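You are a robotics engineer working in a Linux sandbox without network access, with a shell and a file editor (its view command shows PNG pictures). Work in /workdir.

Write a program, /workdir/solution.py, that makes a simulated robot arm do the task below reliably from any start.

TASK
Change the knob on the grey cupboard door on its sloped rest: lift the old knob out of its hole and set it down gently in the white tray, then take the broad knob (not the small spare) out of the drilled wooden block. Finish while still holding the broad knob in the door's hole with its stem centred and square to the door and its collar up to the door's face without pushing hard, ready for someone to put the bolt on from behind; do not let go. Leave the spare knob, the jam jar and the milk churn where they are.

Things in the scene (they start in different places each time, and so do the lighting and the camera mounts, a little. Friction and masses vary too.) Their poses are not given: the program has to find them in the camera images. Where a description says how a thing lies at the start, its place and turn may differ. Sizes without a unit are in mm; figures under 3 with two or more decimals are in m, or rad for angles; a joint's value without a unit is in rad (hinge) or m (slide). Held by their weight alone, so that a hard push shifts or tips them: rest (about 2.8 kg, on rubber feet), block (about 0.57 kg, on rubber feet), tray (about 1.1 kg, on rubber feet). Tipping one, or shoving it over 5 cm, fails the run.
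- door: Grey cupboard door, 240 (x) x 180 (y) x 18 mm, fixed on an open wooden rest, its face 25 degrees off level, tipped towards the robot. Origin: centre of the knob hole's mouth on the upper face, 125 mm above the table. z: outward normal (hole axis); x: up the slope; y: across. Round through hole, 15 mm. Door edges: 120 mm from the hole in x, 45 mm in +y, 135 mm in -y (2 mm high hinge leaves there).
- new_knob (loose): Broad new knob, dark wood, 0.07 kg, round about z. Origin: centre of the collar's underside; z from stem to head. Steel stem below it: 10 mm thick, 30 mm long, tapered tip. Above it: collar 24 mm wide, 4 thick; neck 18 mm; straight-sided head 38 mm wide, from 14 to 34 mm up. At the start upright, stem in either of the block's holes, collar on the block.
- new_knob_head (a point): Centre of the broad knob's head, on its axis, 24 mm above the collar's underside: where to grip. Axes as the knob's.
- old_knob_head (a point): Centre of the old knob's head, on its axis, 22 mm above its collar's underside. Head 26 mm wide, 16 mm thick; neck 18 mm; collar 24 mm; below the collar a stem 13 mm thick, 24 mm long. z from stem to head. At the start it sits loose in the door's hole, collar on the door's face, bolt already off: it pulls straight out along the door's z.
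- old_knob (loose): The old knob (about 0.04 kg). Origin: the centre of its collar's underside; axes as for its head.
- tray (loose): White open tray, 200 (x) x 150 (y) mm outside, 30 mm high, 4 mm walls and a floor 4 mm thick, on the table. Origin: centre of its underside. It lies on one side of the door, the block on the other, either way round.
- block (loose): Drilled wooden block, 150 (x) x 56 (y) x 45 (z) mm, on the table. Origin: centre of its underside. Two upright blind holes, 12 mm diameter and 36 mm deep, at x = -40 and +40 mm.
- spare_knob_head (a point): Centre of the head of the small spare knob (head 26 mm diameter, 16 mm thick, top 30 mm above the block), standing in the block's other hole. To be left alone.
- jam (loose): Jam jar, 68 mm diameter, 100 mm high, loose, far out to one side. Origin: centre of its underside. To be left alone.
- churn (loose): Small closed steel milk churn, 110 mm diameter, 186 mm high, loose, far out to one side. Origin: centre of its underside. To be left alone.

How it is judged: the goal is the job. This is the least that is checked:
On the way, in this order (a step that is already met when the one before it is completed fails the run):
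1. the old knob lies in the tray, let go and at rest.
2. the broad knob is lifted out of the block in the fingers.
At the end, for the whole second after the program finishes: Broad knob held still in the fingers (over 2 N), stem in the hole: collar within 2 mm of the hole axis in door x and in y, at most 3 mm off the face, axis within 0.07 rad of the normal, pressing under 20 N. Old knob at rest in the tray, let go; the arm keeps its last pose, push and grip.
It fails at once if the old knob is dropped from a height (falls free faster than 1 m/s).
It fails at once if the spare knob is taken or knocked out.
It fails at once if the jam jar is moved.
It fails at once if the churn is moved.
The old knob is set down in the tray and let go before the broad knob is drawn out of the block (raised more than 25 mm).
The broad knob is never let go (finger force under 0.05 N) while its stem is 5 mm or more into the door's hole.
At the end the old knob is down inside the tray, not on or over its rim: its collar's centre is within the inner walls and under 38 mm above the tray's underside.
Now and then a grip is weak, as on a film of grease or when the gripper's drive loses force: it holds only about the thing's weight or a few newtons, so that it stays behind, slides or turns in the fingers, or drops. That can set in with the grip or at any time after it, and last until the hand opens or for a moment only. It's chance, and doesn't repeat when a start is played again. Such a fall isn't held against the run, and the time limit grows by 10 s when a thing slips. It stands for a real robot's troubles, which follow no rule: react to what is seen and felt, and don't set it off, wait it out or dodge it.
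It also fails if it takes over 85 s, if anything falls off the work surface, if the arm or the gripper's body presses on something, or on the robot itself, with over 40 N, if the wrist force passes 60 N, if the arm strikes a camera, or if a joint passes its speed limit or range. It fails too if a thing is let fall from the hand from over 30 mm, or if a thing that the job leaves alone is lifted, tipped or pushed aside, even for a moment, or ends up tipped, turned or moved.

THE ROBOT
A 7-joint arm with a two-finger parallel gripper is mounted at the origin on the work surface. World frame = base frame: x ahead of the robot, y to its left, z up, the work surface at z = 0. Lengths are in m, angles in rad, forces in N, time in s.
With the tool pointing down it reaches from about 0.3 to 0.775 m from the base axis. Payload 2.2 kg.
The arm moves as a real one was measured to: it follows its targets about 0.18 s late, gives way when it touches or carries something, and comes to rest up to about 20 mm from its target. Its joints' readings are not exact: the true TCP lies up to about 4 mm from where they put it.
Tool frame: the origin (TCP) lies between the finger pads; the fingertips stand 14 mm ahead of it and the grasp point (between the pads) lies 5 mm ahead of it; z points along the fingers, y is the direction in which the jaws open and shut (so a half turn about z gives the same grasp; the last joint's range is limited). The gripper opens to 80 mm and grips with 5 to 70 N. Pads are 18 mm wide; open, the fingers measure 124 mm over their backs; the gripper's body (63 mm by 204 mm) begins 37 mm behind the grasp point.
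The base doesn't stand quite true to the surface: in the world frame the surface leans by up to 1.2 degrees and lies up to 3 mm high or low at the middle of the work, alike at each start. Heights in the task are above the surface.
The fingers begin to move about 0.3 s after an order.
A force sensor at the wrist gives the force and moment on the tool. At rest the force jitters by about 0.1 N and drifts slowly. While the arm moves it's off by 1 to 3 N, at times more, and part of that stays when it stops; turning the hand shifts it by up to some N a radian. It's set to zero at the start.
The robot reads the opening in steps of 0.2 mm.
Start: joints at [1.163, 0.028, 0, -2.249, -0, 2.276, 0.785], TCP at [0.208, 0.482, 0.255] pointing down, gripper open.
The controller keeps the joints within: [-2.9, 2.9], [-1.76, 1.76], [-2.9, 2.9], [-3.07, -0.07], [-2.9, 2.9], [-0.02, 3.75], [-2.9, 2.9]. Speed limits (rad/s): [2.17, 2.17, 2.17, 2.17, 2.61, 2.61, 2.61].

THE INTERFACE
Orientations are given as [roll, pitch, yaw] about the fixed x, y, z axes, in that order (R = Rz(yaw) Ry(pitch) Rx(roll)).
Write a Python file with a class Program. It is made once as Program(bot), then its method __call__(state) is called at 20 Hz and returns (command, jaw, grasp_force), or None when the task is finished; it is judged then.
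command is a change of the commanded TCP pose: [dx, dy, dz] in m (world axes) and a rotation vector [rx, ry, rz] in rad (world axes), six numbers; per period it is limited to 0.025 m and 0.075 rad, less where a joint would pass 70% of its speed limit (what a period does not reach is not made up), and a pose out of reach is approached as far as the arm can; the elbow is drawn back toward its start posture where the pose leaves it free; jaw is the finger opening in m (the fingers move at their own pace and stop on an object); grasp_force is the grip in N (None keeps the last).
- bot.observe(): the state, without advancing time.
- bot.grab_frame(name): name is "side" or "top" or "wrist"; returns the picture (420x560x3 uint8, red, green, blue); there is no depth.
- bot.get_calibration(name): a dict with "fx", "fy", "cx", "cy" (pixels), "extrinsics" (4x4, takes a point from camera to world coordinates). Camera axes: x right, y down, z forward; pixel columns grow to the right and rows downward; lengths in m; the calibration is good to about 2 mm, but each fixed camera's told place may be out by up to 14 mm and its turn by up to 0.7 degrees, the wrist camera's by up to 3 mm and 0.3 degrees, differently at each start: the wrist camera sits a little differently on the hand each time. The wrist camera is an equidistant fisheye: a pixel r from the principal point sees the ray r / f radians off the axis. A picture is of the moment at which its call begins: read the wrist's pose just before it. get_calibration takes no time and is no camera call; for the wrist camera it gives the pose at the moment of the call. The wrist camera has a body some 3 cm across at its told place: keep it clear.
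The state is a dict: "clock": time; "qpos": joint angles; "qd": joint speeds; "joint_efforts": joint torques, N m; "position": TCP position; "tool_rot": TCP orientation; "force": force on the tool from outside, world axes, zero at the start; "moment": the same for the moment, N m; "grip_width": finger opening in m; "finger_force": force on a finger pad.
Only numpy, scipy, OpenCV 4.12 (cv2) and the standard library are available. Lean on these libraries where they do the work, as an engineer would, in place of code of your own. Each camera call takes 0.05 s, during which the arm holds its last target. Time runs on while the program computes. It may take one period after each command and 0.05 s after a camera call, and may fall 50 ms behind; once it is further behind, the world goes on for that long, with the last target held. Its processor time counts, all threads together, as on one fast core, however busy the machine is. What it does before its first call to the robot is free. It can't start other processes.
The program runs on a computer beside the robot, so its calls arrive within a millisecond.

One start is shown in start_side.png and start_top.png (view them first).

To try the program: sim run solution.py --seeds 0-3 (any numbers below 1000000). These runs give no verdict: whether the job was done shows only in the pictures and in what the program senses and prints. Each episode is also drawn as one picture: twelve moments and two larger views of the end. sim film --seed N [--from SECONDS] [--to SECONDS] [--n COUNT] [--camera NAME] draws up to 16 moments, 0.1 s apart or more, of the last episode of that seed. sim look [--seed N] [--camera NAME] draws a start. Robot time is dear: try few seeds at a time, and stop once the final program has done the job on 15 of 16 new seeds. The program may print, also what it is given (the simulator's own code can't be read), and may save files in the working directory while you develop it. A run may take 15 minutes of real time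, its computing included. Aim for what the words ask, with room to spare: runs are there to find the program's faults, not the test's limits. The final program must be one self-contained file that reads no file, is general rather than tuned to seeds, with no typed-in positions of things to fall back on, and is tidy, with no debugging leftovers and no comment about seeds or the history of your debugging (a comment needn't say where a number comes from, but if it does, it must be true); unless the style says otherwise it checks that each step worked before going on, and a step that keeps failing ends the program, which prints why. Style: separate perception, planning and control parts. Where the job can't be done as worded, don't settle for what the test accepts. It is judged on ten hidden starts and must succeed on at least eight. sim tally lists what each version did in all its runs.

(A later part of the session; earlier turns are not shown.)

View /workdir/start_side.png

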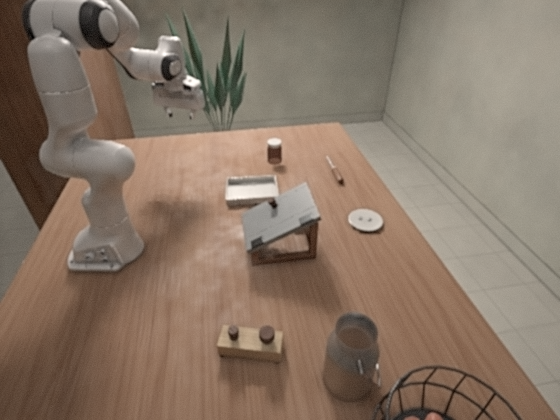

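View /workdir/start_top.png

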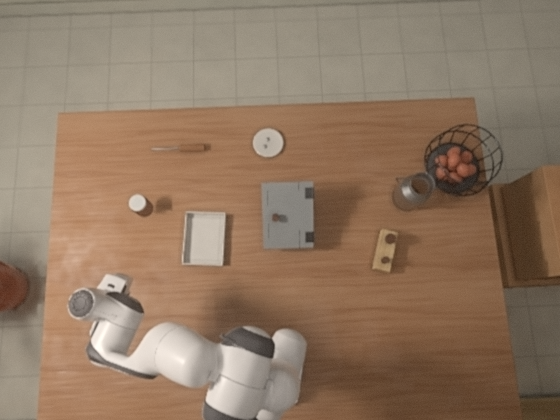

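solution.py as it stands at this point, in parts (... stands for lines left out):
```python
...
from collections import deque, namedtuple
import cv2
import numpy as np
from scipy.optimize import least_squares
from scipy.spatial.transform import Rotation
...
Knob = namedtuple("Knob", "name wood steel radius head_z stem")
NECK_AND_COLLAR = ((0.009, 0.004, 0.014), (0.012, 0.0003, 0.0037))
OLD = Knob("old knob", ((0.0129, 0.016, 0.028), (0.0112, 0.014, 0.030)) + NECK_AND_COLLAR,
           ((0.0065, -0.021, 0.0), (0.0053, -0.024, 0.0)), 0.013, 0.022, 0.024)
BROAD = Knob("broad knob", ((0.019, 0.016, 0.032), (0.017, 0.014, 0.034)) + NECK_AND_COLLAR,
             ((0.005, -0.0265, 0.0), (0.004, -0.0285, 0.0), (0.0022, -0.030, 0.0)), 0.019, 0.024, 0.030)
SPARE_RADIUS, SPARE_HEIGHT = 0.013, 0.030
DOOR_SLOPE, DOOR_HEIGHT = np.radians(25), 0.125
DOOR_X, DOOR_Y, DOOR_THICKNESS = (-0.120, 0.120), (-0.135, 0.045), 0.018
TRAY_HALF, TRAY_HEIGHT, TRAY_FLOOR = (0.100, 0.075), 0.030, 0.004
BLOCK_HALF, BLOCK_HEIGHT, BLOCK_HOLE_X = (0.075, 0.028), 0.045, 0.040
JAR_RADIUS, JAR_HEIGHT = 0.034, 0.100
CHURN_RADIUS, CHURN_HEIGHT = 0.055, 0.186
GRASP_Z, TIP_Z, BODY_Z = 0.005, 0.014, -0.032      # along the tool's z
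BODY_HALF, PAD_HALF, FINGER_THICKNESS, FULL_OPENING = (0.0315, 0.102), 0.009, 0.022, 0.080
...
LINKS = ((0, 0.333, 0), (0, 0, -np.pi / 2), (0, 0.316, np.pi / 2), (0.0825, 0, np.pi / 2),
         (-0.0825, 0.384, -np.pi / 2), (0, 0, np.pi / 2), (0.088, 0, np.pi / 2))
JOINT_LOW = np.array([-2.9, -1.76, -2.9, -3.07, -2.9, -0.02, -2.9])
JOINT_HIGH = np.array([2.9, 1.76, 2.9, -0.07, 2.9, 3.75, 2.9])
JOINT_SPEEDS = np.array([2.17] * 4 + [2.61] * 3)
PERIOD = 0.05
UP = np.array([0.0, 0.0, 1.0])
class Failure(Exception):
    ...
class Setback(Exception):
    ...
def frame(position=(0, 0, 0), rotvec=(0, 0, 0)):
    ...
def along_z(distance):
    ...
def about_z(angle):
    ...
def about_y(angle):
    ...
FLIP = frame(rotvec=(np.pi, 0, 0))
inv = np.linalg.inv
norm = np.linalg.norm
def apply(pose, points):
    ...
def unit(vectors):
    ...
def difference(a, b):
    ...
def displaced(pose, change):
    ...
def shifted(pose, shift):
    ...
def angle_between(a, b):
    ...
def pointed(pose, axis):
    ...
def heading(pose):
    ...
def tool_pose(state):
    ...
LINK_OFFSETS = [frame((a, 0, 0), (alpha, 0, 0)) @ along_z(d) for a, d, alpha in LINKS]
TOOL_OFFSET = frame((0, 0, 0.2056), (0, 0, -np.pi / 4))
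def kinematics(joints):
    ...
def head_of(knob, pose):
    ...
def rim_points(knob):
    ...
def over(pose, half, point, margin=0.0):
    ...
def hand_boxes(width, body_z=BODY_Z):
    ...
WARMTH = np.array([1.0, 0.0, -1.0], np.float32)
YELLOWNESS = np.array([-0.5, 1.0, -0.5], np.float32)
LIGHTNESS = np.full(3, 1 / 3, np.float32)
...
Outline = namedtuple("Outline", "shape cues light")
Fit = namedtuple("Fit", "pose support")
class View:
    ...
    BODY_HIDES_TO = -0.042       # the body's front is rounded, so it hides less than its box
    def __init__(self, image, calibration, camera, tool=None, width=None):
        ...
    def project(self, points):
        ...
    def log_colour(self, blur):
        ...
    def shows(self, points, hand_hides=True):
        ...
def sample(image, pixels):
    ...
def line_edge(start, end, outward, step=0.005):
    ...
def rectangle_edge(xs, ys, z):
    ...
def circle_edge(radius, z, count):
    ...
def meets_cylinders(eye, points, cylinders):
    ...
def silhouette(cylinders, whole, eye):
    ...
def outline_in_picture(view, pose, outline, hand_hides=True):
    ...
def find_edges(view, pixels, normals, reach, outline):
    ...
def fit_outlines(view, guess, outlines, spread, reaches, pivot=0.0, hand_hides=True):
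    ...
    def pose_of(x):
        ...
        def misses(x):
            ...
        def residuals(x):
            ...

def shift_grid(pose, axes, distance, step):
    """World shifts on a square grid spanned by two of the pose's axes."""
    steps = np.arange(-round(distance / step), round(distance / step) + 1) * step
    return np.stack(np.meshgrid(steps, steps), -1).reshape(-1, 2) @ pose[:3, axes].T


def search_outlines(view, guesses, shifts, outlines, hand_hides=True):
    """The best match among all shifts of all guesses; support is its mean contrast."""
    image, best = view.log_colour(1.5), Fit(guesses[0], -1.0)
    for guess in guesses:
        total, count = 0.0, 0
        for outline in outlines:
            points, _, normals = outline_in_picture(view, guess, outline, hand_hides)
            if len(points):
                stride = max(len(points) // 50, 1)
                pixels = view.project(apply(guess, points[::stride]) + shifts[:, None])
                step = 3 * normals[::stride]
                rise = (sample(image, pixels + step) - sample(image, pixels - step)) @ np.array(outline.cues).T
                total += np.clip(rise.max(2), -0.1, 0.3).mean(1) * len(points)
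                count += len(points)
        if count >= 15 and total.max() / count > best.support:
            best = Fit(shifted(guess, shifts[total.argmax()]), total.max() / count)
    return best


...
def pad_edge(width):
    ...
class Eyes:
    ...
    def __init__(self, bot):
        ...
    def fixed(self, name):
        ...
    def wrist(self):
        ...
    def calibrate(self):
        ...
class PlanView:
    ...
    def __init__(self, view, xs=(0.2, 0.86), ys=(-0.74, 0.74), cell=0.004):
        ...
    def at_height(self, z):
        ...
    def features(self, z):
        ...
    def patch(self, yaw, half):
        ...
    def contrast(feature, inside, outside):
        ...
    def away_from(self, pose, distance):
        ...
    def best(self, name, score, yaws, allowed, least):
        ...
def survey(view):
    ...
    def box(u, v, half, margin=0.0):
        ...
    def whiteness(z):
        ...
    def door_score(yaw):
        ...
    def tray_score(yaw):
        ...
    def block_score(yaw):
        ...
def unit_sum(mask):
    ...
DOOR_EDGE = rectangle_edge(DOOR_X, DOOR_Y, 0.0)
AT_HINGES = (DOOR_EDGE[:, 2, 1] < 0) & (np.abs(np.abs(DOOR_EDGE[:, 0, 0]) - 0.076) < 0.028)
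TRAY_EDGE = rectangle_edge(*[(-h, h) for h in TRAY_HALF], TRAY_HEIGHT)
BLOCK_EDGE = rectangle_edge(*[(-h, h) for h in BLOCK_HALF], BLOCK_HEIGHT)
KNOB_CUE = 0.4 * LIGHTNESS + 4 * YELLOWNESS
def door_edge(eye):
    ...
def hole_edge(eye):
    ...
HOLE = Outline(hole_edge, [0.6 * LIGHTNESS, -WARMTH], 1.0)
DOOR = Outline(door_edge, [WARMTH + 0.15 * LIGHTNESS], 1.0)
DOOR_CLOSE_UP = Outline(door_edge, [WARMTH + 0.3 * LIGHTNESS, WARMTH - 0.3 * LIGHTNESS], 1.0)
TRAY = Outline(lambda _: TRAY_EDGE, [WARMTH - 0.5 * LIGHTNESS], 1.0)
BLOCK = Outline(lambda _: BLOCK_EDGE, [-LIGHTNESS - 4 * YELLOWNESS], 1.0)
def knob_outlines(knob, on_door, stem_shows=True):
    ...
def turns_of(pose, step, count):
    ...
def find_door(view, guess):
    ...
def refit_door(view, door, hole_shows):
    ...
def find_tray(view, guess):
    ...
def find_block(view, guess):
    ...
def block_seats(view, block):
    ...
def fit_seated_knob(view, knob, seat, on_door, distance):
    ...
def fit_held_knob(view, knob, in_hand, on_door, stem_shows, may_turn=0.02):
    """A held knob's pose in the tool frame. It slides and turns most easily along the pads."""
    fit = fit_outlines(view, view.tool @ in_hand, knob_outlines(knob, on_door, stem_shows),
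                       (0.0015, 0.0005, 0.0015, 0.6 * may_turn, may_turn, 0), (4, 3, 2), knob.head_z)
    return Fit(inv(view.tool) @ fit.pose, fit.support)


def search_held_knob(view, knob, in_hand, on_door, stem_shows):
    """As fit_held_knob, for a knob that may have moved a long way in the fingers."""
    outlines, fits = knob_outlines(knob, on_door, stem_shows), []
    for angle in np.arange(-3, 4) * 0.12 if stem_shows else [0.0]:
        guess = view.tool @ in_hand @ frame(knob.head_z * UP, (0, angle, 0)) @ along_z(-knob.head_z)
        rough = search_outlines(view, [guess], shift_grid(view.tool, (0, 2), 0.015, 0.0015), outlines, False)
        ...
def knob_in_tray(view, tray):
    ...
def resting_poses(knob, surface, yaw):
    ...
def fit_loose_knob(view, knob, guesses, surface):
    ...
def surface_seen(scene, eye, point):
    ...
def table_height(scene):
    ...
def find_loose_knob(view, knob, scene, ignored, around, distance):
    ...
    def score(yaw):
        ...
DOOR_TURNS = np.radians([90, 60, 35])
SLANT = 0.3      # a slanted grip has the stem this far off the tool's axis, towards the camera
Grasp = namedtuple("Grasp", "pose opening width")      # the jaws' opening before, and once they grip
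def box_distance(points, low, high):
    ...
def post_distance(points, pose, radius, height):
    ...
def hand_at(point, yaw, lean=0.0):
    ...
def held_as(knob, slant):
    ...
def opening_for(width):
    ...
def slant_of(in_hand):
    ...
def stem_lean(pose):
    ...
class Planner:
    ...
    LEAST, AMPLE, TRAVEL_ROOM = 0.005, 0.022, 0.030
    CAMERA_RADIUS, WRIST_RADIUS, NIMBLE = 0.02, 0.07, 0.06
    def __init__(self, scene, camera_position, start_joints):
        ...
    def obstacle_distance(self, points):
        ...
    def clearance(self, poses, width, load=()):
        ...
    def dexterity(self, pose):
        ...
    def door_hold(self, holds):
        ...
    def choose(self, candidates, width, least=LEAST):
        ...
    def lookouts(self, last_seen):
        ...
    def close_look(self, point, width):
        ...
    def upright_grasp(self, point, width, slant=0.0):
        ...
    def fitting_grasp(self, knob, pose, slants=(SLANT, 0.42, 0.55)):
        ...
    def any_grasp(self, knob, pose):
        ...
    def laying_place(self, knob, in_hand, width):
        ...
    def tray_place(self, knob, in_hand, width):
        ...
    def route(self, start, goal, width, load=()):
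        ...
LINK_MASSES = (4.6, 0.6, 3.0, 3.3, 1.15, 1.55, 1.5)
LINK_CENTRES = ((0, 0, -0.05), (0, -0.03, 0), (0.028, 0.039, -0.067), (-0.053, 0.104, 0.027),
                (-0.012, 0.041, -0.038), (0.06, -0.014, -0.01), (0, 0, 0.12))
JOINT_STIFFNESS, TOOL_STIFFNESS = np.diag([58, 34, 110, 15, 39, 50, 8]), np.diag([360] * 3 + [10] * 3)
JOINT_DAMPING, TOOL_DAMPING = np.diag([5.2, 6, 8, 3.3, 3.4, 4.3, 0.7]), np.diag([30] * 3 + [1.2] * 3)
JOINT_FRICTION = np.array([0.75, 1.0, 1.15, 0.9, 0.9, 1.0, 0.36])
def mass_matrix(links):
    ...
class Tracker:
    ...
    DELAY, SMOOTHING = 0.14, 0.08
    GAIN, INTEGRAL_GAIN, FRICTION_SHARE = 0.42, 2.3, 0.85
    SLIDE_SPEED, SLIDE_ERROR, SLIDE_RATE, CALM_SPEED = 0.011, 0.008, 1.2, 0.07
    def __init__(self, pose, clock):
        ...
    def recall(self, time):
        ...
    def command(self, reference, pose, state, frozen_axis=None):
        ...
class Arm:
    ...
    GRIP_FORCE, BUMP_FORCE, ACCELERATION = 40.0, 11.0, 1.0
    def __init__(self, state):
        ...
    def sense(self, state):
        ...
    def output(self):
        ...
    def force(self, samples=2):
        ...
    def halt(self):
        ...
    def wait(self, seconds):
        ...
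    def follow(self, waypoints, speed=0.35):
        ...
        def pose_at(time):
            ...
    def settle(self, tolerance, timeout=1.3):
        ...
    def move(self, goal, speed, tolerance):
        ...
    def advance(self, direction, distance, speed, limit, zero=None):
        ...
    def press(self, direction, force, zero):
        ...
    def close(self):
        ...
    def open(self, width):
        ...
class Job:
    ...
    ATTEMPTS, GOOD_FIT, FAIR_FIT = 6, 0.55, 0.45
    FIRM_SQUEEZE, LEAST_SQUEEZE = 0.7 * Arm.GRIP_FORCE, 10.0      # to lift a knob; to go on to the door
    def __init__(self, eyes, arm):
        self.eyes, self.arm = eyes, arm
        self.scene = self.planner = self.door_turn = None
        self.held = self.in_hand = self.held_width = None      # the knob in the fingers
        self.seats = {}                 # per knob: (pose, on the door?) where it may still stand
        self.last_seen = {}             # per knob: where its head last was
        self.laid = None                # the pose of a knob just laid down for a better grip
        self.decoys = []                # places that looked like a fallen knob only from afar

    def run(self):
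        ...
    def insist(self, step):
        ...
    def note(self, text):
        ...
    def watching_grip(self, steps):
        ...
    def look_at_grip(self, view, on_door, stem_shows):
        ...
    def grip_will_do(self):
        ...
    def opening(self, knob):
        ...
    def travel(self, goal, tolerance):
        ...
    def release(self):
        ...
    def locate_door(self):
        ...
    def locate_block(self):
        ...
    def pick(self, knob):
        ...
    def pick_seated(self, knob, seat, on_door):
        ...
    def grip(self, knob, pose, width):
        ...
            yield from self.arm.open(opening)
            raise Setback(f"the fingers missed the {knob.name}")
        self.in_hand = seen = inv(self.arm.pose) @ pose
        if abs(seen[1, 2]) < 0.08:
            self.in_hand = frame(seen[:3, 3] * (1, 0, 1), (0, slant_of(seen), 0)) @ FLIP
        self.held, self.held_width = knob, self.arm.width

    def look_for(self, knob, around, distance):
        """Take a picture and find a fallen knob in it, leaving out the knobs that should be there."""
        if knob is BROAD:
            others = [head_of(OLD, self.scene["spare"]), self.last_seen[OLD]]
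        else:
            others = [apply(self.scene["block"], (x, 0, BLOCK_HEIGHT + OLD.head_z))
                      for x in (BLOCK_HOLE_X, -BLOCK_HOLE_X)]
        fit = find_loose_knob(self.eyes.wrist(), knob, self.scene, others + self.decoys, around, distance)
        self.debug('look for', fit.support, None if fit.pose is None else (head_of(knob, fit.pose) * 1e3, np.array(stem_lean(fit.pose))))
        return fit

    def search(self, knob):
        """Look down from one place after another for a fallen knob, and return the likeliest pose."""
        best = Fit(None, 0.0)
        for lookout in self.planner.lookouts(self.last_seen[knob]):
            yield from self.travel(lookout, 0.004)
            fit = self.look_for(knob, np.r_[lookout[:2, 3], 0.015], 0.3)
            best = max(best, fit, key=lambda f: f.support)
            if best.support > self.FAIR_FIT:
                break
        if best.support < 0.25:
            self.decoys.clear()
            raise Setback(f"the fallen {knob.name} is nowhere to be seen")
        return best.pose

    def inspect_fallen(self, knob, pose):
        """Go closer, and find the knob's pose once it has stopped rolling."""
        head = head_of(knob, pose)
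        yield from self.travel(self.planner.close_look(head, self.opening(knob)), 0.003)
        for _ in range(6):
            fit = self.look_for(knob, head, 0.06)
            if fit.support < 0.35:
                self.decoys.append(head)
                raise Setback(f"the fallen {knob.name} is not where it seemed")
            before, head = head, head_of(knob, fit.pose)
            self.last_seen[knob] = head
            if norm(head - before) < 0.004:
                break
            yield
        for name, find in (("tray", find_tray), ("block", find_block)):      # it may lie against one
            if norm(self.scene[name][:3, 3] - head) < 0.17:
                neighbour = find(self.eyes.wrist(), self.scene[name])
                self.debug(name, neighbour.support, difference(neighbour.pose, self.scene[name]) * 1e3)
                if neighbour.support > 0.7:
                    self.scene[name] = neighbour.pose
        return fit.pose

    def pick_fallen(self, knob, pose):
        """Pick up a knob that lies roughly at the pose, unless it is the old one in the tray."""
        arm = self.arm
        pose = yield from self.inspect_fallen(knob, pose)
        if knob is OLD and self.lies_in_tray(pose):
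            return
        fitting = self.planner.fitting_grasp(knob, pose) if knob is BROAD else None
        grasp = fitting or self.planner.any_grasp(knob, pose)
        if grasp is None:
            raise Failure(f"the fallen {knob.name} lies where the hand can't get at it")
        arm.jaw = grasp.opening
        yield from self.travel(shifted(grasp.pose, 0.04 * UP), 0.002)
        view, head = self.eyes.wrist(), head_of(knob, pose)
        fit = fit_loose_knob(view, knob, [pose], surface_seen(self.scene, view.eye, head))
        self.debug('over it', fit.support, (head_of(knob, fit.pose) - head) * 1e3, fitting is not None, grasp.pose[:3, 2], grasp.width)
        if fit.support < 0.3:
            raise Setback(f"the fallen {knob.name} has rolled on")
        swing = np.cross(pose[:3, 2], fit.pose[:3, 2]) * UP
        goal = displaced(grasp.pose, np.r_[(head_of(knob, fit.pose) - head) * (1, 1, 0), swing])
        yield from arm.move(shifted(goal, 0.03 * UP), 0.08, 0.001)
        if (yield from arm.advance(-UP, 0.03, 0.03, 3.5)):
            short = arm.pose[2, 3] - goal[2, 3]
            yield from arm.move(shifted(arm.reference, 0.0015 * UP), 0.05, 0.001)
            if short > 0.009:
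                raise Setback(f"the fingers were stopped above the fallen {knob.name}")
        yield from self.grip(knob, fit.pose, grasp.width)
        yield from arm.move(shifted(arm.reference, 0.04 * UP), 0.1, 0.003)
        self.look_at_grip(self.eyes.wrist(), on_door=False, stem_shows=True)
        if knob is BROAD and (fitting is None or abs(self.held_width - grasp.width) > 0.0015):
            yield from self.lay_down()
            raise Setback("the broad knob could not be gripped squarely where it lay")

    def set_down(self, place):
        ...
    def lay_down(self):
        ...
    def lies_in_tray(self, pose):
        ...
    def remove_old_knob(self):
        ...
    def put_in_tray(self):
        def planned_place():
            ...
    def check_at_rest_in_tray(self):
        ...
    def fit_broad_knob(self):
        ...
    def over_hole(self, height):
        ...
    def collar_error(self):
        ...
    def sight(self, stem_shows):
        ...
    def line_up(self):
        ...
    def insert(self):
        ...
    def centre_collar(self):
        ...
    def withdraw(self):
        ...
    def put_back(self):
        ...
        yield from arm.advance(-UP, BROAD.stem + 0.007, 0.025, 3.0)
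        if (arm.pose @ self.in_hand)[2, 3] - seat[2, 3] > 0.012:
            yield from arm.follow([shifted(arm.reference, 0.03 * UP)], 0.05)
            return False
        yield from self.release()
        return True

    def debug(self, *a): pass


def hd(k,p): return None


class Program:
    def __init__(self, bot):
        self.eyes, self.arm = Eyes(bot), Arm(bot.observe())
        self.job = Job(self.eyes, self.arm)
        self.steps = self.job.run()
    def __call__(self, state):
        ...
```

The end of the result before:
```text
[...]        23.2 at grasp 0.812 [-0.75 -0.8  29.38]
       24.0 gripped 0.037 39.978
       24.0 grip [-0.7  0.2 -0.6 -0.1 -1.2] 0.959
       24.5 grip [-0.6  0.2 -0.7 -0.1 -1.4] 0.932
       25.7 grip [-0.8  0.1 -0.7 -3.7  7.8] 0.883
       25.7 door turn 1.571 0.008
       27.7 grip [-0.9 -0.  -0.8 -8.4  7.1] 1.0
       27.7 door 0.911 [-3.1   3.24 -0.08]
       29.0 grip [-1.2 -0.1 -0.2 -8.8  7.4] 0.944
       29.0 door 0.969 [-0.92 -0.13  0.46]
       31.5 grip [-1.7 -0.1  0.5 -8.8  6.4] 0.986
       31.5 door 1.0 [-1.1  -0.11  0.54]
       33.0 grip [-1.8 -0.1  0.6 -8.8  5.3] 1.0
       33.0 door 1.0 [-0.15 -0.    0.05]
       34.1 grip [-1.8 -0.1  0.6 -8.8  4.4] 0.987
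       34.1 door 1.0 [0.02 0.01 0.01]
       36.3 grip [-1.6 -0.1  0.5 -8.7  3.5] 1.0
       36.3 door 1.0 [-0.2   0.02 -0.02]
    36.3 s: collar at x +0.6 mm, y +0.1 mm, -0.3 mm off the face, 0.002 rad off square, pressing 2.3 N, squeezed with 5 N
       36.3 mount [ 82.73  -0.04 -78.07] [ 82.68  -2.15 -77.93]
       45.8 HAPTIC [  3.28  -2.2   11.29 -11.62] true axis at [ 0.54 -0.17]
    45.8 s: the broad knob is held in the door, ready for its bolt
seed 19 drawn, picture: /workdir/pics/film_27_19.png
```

```bash
cd /workdir && python3 - <<'E'
def sub(a,b,new,s): 
    i=s.index(a); j=s.index(b,i) if b else len(s); return s[:i]+new+s[j:]
def rep(s,a,b):
    assert a in s,a
    return s.replace(a,b)
s=open('src/f_task.py').read()
s=rep(s,"self.decoys = []                # places that looked like a fallen knob only from afar","self.doubtful = []              # poor likenesses of a fallen knob that have had their turn")
s=rep(s,"def look_for(self, knob, around, distance):","def look_for(self, knob, around, distance, ignored=()):")
s=rep(s,"others + self.decoys,","others + list(ignored),")
s=rep(s,"np.r_[lookout[:2, 3], 0.015], 0.3)","np.r_[lookout[:2, 3], 0.015], 0.3, self.doubtful)")
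s=rep(s,'''        if best.support < 0.25:
            self.decoys.clear()
            raise Setback(f"the fallen {knob.name} is nowhere to be seen")
''','''        if best.support < 0.3:
            self.doubtful.clear()
            raise Setback(f"the fallen {knob.name} is nowhere to be seen")
        if best.support < self.GOOD_FIT:
            self.doubtful.append(head_of(knob, best.pose))
''')
s=rep(s,"                self.decoys.append(head)\n","")
s=rep(s,'''        if fit.support < 0.3:
            raise Setback(f"the fallen {knob.name} has rolled on")
''','''        if fit.support < 0.3:          # the hand may hide it from here
            fit = Fit(pose, 0.0)
''')
s=rep(s,'''        fit = find_loose_knob(self.eyes.wrist(), knob, self.scene, others + list(ignored), around, distance)
''','''        return find_loose_knob(self.eyes.wrist(), knob, self.scene, others + list(ignored), around, distance)
''')
s=sub("        self.debug('look for'","    def search","\n",s)
s=rep(s,'''    def debug(self, *a): pass


def hd(k,p): return None

''','')
open('src/f_task.py','w').write(s)
E
cat > build.sh <<'E'
cd /workdir; cat src/[a-f]_*.py | grep -v 'self\.debug(' > solution.py; cat src/[a-f]_*.py dev/wrap.py > dev/logged.py
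cat dev/logged.py dev/haptic.py > dev/logged_h.py
E
sh build.sh; awk 'length>116{print FILENAME": "FNR": "length}' solution.py; python3 -m pyflakes solution.py 2>&1 | head; for n in $(grep -oE '\b[A-Z][A-Z_]{2,}\b|def [a-z_]+' solution.py | sed 's/def //' | sort -u); do c=$(grep -ow "$n" solution.py | wc -l); [ $c -lt 2 ] && echo unused $n; done; sed -n '/^# TASK/,$p' solution.py
```

```text
solution.py: 894: 118
unused AND
unused GEOMETRY
unused INTER_LINEAR
unused MORPH_OPEN
unused SIZES
unused __call__
unused pointed
# TASK
# ======================================================================================

class Job:
    """The knob change as one generator; a step raises Setback to be tried again, or Failure."""

    ATTEMPTS, GOOD_FIT, FAIR_FIT = 6, 0.55, 0.45
    FIRM_SQUEEZE, LEAST_SQUEEZE = 0.7 * Arm.GRIP_FORCE, 10.0      # to lift a knob; to go on to the door

    def __init__(self, eyes, arm):
        self.eyes, self.arm = eyes, arm
        self.scene = self.planner = self.door_turn = None
        self.held = self.in_hand = self.held_width = None      # the knob in the fingers
        self.seats = {}                 # per knob: (pose, on the door?) where it may still stand
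        self.last_seen = {}             # per knob: where its head last was
        self.laid = None                # the pose of a knob just laid down for a better grip
        self.doubtful = []              # poor likenesses of a fallen knob that have had their turn

    def run(self):
        if not any(self.eyes.calibrate() for _ in range(3)):
            raise Failure("the wrist camera can't make out the finger pads")
        self.scene = survey(self.eyes.fixed("top"))
        self.planner = Planner(self.scene, self.eyes.mount[:3, 3], np.array(self.arm.state["qpos"]))
        yield
        for step in (self.locate_door, self.remove_old_knob, self.locate_block, self.fit_broad_knob):
            yield from self.insist(step)

    def insist(self, step):
        for _ in range(self.ATTEMPTS):
            try:
                yield from self.watching_grip(step())
                return
            except Setback as setback:
                reason, self.arm.frozen_axis = setback, None
                self.note(f"{reason}; trying again")
        raise Failure(f"{step.__name__.replace('_', ' ')} keeps failing: {reason}")

    def note(self, text):
        print(f"{self.arm.clock:.1f} s: {text}")

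    # ---- Keeping track of what is held. ----

    def watching_grip(self, steps):
        """Run the steps, breaking off as soon as the fingers close on nothing."""
        for _ in steps:
            yield
            if self.held is not None:
                self.last_seen[self.held] = head_of(self.held, self.arm.pose @ self.in_hand)
                if self.arm.width < self.held_width - 0.006:
                    lost, self.held = self.held, None
                    self.arm.halt()
                    raise Setback(f"the {lost.name} slipped out of the fingers")

    def look_at_grip(self, view, on_door, stem_shows):
        """Update the held knob's pose in the hand; True if it has moved there, or can't be seen."""
        knob, before = self.held, self.in_hand
        fit = fit_held_knob(view, knob, before, on_door, stem_shows, 0.015 if stem_shows else 0.003)
        if fit.support < 0.65:
            wider = search_held_knob(view, knob, before, on_door, stem_shows)
            if wider.support > fit.support + 0.1:
                fit = wider
        if fit.support < self.FAIR_FIT:
            return True
        self.in_hand = fit.pose
        return (norm(head_of(knob, fit.pose) - head_of(knob, before)) > 0.0018
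                or angle_between(fit.pose[:3, 2], before[:3, 2]) > 0.05)

    def grip_will_do(self):
        """Whether the held knob is gripped well enough to go into the door."""
        return (self.arm.squeeze > self.LEAST_SQUEEZE and -0.35 < slant_of(self.in_hand) < 0.75
                and norm(head_of(self.held, self.in_hand) - GRASP_Z * UP) < 0.009)

    def opening(self, knob):
        """How far the jaws must open to clear the knob's head, and what they hold now."""
        return opening_for(max(2 * knob.radius, self.held_width if self.held is knob else 0))

    def travel(self, goal, tolerance):
        load = () if self.held is None else apply(self.in_hand, rim_points(self.held))
        yield from self.arm.follow(self.planner.route(self.arm.reference, goal, self.arm.width, load))
        yield from self.arm.settle(tolerance)

    def release(self):
        opening, self.held = self.opening(self.held), None
        yield from self.arm.open(opening)

    # ---- Locating the door and the block. ----

    def locate_door(self):
        door = self.scene["door"]
        self.arm.jaw = self.opening(OLD)
        yield from self.travel(door @ frame((0.02, -0.07, 0.135), (0, 0.25, 0)) @ about_z(np.pi / 2) @ FLIP, 0.003)
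        fit = find_door(self.eyes.wrist(), door)
        if fit.support < self.GOOD_FIT:
            raise Setback("the door's outline is unclear")
        top_camera_error = (fit.pose[:3, 3] - door[:3, 3]) * (1, 1, 0)
        self.scene.update({name: shifted(pose, top_camera_error) for name, pose in self.scene.items()})
        self.scene["door"] = fit.pose
        self.seats[OLD] = [(fit.pose, True)]
        self.last_seen[OLD] = fit.pose[:3, 3]

    def locate_block(self):
        block = self.scene["block"]
        self.arm.jaw = self.opening(BROAD)
        yield from self.travel(block @ frame((-0.04, 0, 0.225)) @ FLIP, 0.003)
        view = self.eyes.wrist()
        fit = find_block(view, block)
        seats = block_seats(view, fit.pose) if fit.support > self.GOOD_FIT else None
        if seats is None:
            raise Setback("the block and its knobs are unclear")
        neighbour = min(("jar", "churn"), key=lambda name: norm(self.scene[name][:3, 3] - block[:3, 3]))
        self.scene[neighbour] = shifted(self.scene[neighbour], (fit.pose[:3, 3] - block[:3, 3]) * (1, 1, 0))
        self.scene.update(block=fit.pose, spare=seats[1])
        self.seats[BROAD] = [(seats[0], False)]
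        self.last_seen[BROAD] = seats[0][:3, 3]

    # ---- Picking a knob up. ----

    def pick(self, knob):
        """Take the knob from its seat if it is there, else from wherever it has fallen."""
        yield from self.arm.open(self.opening(knob))
        pose, self.laid = self.laid, None
        if pose is None:
            for seat, on_door in self.seats[knob]:
                if norm(seat[:3, 3] - self.last_seen[knob]) < 0.11:
                    if (yield from self.pick_seated(knob, seat, on_door)):
                        return
            pose = yield from self.search(knob)
        yield from self.pick_fallen(knob, pose)

    def pick_seated(self, knob, seat, on_door):
        """Draw the knob out of a hole; False if it isn't in it."""
        arm, normal = self.arm, seat[:3, 2]
        in_hand, turn = self.planner.door_hold([held_as(knob, 0.0), held_as(knob, SLANT)])
        if on_door:
            grasp = seat @ turn @ inv(in_hand)
        else:
            grasp = self.planner.upright_grasp(head_of(knob, seat), self.opening(knob), slant_of(in_hand))
        if grasp is None:
            raise Failure(f"there is no room for the hand at the {knob.name}")
        above = shifted(grasp, 0.04 * normal)
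        if norm(difference(above, arm.reference)) < 0.06:
            yield from arm.move(above, 0.15, 0.002)
        else:
            yield from self.travel(above, 0.002)
        fit = fit_seated_knob(self.eyes.wrist(), knob, seat, on_door, 0.009)
        if fit.support < self.FAIR_FIT:
            return False
        pose = seat
        for _ in range(3):
            grasp, pose = shifted(grasp, fit.pose[:3, 3] - pose[:3, 3]), fit.pose
            yield from arm.move(grasp, 0.08, 0.0007)
            fit = fit_seated_knob(self.eyes.wrist(), knob, pose, on_door, 0.003)
            if abs((inv(arm.pose) @ fit.pose)[1, 3]) < 0.0009:
                break
        if not on_door:
            self.seats[knob][0] = (fit.pose, False)
        yield from self.grip(knob, fit.pose, 2 * knob.radius)
        self.look_at_grip(self.eyes.wrist(), on_door, stem_shows=False)
        for height in (0.010, knob.stem + 0.012):
            yield from arm.follow([shifted(grasp, height * normal)], 0.05)
            yield from arm.wait(0.15)
            in_hole = height < knob.stem
            weak = self.look_at_grip(self.eyes.wrist(), on_door, not in_hole) or arm.squeeze < self.FIRM_SQUEEZE
            if weak and in_hole and not (on_door and knob is BROAD):
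                yield from arm.advance(-normal, height, 0.03, 2.5)
                yield from self.release()
                raise Setback(f"the {knob.name} did not come up firmly with the hand")
        return True

    def grip(self, knob, pose, width):
        """Close the jaws on a knob seen at the pose. If nearly square to the pads, it squares up."""
        opening = self.arm.jaw
        yield from self.arm.close()
        if abs(self.arm.width - width) > 0.005:
            yield from self.arm.open(opening)
            raise Setback(f"the fingers missed the {knob.name}")
        self.in_hand = seen = inv(self.arm.pose) @ pose
        if abs(seen[1, 2]) < 0.08:
            self.in_hand = frame(seen[:3, 3] * (1, 0, 1), (0, slant_of(seen), 0)) @ FLIP
        self.held, self.held_width = knob, self.arm.width

    def look_for(self, knob, around, distance, ignored=()):
        """Take a picture and find a fallen knob in it, leaving out the knobs that should be there."""
        if knob is BROAD:
            others = [head_of(OLD, self.scene["spare"]), self.last_seen[OLD]]
        else:
            others = [apply(self.scene["block"], (x, 0, BLOCK_HEIGHT + OLD.head_z))
                      for x in (BLOCK_HOLE_X, -BLOCK_HOLE_X)]
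        return find_loose_knob(self.eyes.wrist(), knob, self.scene, others + list(ignored), around, distance)

    def search(self, knob):
        """Look down from one place after another for a fallen knob, and return the likeliest pose."""
        best = Fit(None, 0.0)
        for lookout in self.planner.lookouts(self.last_seen[knob]):
            yield from self.travel(lookout, 0.004)
            fit = self.look_for(knob, np.r_[lookout[:2, 3], 0.015], 0.3, self.doubtful)
            best = max(best, fit, key=lambda f: f.support)
            if best.support > self.FAIR_FIT:
                break
        if best.support < 0.3:
            self.doubtful.clear()
            raise Setback(f"the fallen {knob.name} is nowhere to be seen")
        if best.support < self.GOOD_FIT:
            self.doubtful.append(head_of(knob, best.pose))
        return best.pose

    def inspect_fallen(self, knob, pose):
        """Go closer, and find the knob's pose once it has stopped rolling."""
        head = head_of(knob, pose)
        yield from self.travel(self.planner.close_look(head, self.opening(knob)), 0.003)
        for _ in range(6):
            fit = self.look_for(knob, head, 0.06)
            if fit.support < 0.35:
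                raise Setback(f"the fallen {knob.name} is not where it seemed")
            before, head = head, head_of(knob, fit.pose)
            self.last_seen[knob] = head
            if norm(head - before) < 0.004:
                break
            yield
        for name, find in (("tray", find_tray), ("block", find_block)):      # it may lie against one
            if norm(self.scene[name][:3, 3] - head) < 0.17:
                neighbour = find(self.eyes.wrist(), self.scene[name])
                if neighbour.support > 0.7:
                    self.scene[name] = neighbour.pose
        return fit.pose

    def pick_fallen(self, knob, pose):
        """Pick up a knob that lies roughly at the pose, unless it is the old one in the tray."""
        arm = self.arm
        pose = yield from self.inspect_fallen(knob, pose)
        if knob is OLD and self.lies_in_tray(pose):
            return
        fitting = self.planner.fitting_grasp(knob, pose) if knob is BROAD else None
        grasp = fitting or self.planner.any_grasp(knob, pose)
        if grasp is None:
            raise Failure(f"the fallen {knob.name} lies where the hand can't get at it")
        arm.jaw = grasp.opening
        yield from self.travel(shifted(grasp.pose, 0.04 * UP), 0.002)
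        view, head = self.eyes.wrist(), head_of(knob, pose)
        fit = fit_loose_knob(view, knob, [pose], surface_seen(self.scene, view.eye, head))
        if fit.support < 0.3:          # the hand may hide it from here
            fit = Fit(pose, 0.0)
        swing = np.cross(pose[:3, 2], fit.pose[:3, 2]) * UP
        goal = displaced(grasp.pose, np.r_[(head_of(knob, fit.pose) - head) * (1, 1, 0), swing])
        yield from arm.move(shifted(goal, 0.03 * UP), 0.08, 0.001)
        if (yield from arm.advance(-UP, 0.03, 0.03, 3.5)):
            short = arm.pose[2, 3] - goal[2, 3]
            yield from arm.move(shifted(arm.reference, 0.0015 * UP), 0.05, 0.001)
            if short > 0.009:
                raise Setback(f"the fingers were stopped above the fallen {knob.name}")
        yield from self.grip(knob, fit.pose, grasp.width)
        yield from arm.move(shifted(arm.reference, 0.04 * UP), 0.1, 0.003)
        self.look_at_grip(self.eyes.wrist(), on_door=False, stem_shows=True)
        if knob is BROAD and (fitting is None or abs(self.held_width - grasp.width) > 0.0015):
            yield from self.lay_down()
            raise Setback("the broad knob could not be gripped squarely where it lay")

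    def set_down(self, place):
        """From above the place, lower the held knob until it touches, let go and draw back."""
        arm = self.arm
        yield from self.travel(shifted(place, 0.045 * UP), 0.01)
        yield from arm.move(shifted(place, 0.007 * UP), 0.12, 0.002)
        touched = yield from arm.advance(-UP, 0.03, 0.015, 2.0)
        if not touched:
            raise Setback(f"nothing was felt under the {self.held.name}")
        pose = arm.pose @ self.in_hand
        yield from self.release()
        yield from arm.move(shifted(arm.reference, 0.07 * UP), 0.2, 0.004)
        return pose

    def lay_down(self):
        """Lay the held knob on the table, where it can be gripped afresh."""
        place = self.planner.laying_place(self.held, self.in_hand, self.opening(self.held))
        if place is None:
            raise Failure(f"there is no free place to lay the {self.held.name} for a better grip")
        self.laid = yield from self.set_down(place)

    # ---- The old knob. ----

    def lies_in_tray(self, pose):
        return (over(self.scene["tray"], TRAY_HALF, pose[:3, 3], -0.005)
                and pose[2, 3] - self.scene["tray"][2, 3] < 0.045)

    def remove_old_knob(self):
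        if self.held is None:
            yield from self.pick(OLD)
        if self.held is not None:
            yield from self.put_in_tray()
        yield from self.check_at_rest_in_tray()

    def put_in_tray(self):
        def planned_place():
            place = self.planner.tray_place(OLD, self.in_hand, self.opening(OLD))
            if place is None:
                raise Failure("there is no room for the hand in the tray")
            return place

        place = planned_place()
        yield from self.travel(shifted(place, UP * (0.18 - place[2, 3])), 0.004)
        view = self.eyes.wrist()
        fit = find_tray(view, self.scene["tray"])
        if fit.support < self.FAIR_FIT:
            raise Setback("the tray's outline is unclear")
        self.scene["tray"] = fit.pose
        self.look_at_grip(view, on_door=False, stem_shows=True)
        yield from self.set_down(planned_place())

    def check_at_rest_in_tray(self):
        """Watch the dark patch on the tray's floor until it stays put."""
        before, end = None, self.arm.clock + 6.0
        while self.arm.clock < end:
            place = knob_in_tray(self.eyes.wrist(), self.scene["tray"])
            if place is None:
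                raise Setback("the old knob is not to be seen in the tray")
            self.last_seen[OLD] = place
            if before is not None and norm(place - before) < 0.0012:
                return
            before = place
            yield from self.arm.wait(0.3)
        raise Setback("the old knob keeps rolling")

    # ---- The broad knob. ----

    def fit_broad_knob(self):
        if self.held is None:
            yield from self.pick(BROAD)
        _, self.door_turn = self.planner.door_hold([self.in_hand])
        for _ in range(2):
            if not self.grip_will_do():
                break
            if (yield from self.line_up()) and (yield from self.insert()):
                return
            yield from self.withdraw()
        if not (yield from self.put_back()):
            yield from self.lay_down()
        raise Setback("the grip on the broad knob was not to be trusted")

    def over_hole(self, height):
        """The tool pose that holds the knob square over the hole with its collar at that height."""
        return self.scene["door"] @ along_z(height) @ self.door_turn @ inv(self.in_hand)

    def collar_error(self):
        """The collar's position in the door's frame, and the knob's angle from the door's normal."""
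        pose = inv(self.scene["door"]) @ self.arm.pose @ self.in_hand
        return pose[:3, 3], angle_between(pose[:3, 2], UP)

    def sight(self, stem_shows):
        """Measure door and knob in one picture; True if the knob has moved in the fingers."""
        view = self.eyes.wrist()
        moved = self.look_at_grip(view, True, stem_shows)
        fit = refit_door(view, self.scene["door"], hole_shows=stem_shows)
        if fit.support < self.GOOD_FIT and stem_shows:
            fit = refit_door(view, find_door(view, self.scene["door"]).pose, hole_shows=True)
        if fit.support < self.FAIR_FIT:
            yield from self.withdraw()
            raise Setback("the door's outline is unclear")
        self.scene["door"] = fit.pose
        return moved

    def line_up(self):
        """Bring the stem's tip just over the hole; False if the grip is giving way."""
        if norm(difference(self.over_hole(0.06), self.arm.reference)) > 0.04:
            yield from self.travel(self.over_hole(0.07), 0.002)
            yield from self.sight(stem_shows=True)
            if not self.grip_will_do():
                return False
        self.seats[BROAD][1:] = [(self.scene["door"], True)]
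        yield from self.arm.move(self.over_hole(BROAD.stem + 0.011), 0.1, 0.001)
        if (yield from self.sight(stem_shows=True)) or not self.grip_will_do():
            return False
        yield from self.arm.move(self.over_hole(BROAD.stem + 0.005), 0.05, 0.0007)
        return True

    def insert(self):
        """Put the stem in and the collar on the face; True if it is then centred, square and held.

        A knob that slides in the fingers is measured afresh and kept in, as a pull could lose it.
        """
        arm, normal = self.arm, self.scene["door"][:3, 2]
        stopped = yield from arm.advance(-normal, BROAD.stem + 0.002, 0.022, 4.0)
        if stopped and self.collar_error()[0][2] > 0.012:
            self.note("the stem caught on the way in")
            return False
        for tolerance in (0.0007, 0.0009, 0.0012):
            yield from self.centre_collar()
            zero = arm.force(4)
            touched = yield from arm.advance(-normal, 0.006, 0.008, 1.8, zero)
            if touched:
                yield from arm.press(-normal, 2.5, zero)
            yield from arm.settle(0.0005, 1.2)
            slid = sliding = yield from self.sight(stem_shows=False)
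            if slid:
                yield from arm.wait(0.4)
                sliding = yield from self.sight(stem_shows=False)
            (x, y, gap), tilt = self.collar_error()
            press = (arm.force(4) - zero) @ normal
            self.note(f"collar at x {x * 1e3:+.1f} mm, y {y * 1e3:+.1f} mm, "
                      f"{gap * 1e3:+.1f} mm off the face, {tilt:.3f} rad off square, "
                      f"pressing {press:.1f} N, squeezed with {arm.squeeze:.0f} N")
            seated = (touched or slid) and not sliding and abs(gap) < 0.002 and press < 12
            if seated and max(abs(x), abs(y)) < tolerance and tilt < 0.03 and arm.squeeze > 3:
                return True
        return False

    def centre_collar(self):
        """Look and correct in turn until the collar hovers just off the face, on the hole's axis."""
        self.arm.frozen_axis = None
        yield from self.sight(stem_shows=False)
        for _ in range(3):
            yield from self.arm.move(self.over_hole(0.0025), 0.05, 0.0003)
            yield from self.sight(stem_shows=False)
            if np.abs(self.collar_error()[0][:2]).max() < 0.0004:
                return

    def withdraw(self):
        """Draw the stem straight out of the door's hole, if it is in."""
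        self.arm.frozen_axis, (offset, _) = None, self.collar_error()
        rise = max(BROAD.stem + 0.012 - offset[2], 0)
        yield from self.arm.follow([shifted(self.arm.reference, rise * self.scene["door"][:3, 2])], 0.05)

    def put_back(self):
        """Stand the broad knob in its hole in the block again; False if that can't be done."""
        arm, (seat, _), opening = self.arm, self.seats[BROAD][0], self.opening(BROAD)
        grasp = self.planner.upright_grasp(head_of(BROAD, seat), opening, slant_of(self.in_hand))
        if grasp is None:
            return False
        seat = frame(seat[:3, 3], (0, 0, heading(grasp)))
        if self.planner.choose([(seat @ inv(self.in_hand), 0)], opening) is None:
            return False
        yield from self.travel(seat @ along_z(BROAD.stem + 0.02) @ inv(self.in_hand), 0.002)
        self.look_at_grip(self.eyes.wrist(), on_door=False, stem_shows=True)
        yield from arm.move(seat @ along_z(BROAD.stem + 0.005) @ inv(self.in_hand), 0.06, 0.0006)
        yield from arm.advance(-UP, BROAD.stem + 0.007, 0.025, 3.0)
        if (arm.pose @ self.in_hand)[2, 3] - seat[2, 3] > 0.012:
            yield from arm.follow([shifted(arm.reference, 0.03 * UP)], 0.05)
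            return False
        yield from self.release()
        return True


class Program:
    def __init__(self, bot):
        self.eyes, self.arm = Eyes(bot), Arm(bot.observe())
        self.job = Job(self.eyes, self.arm)
        self.steps = self.job.run()

    def __call__(self, state):
        self.arm.sense(state)
        try:
            next(self.steps)
        except StopIteration:
            self.job.note("the broad knob is held in the door, ready for its bolt")
            return None
        except Failure as failure:
            self.job.note(f"stopped, because {failure}")
            return None
        return self.arm.output()
```

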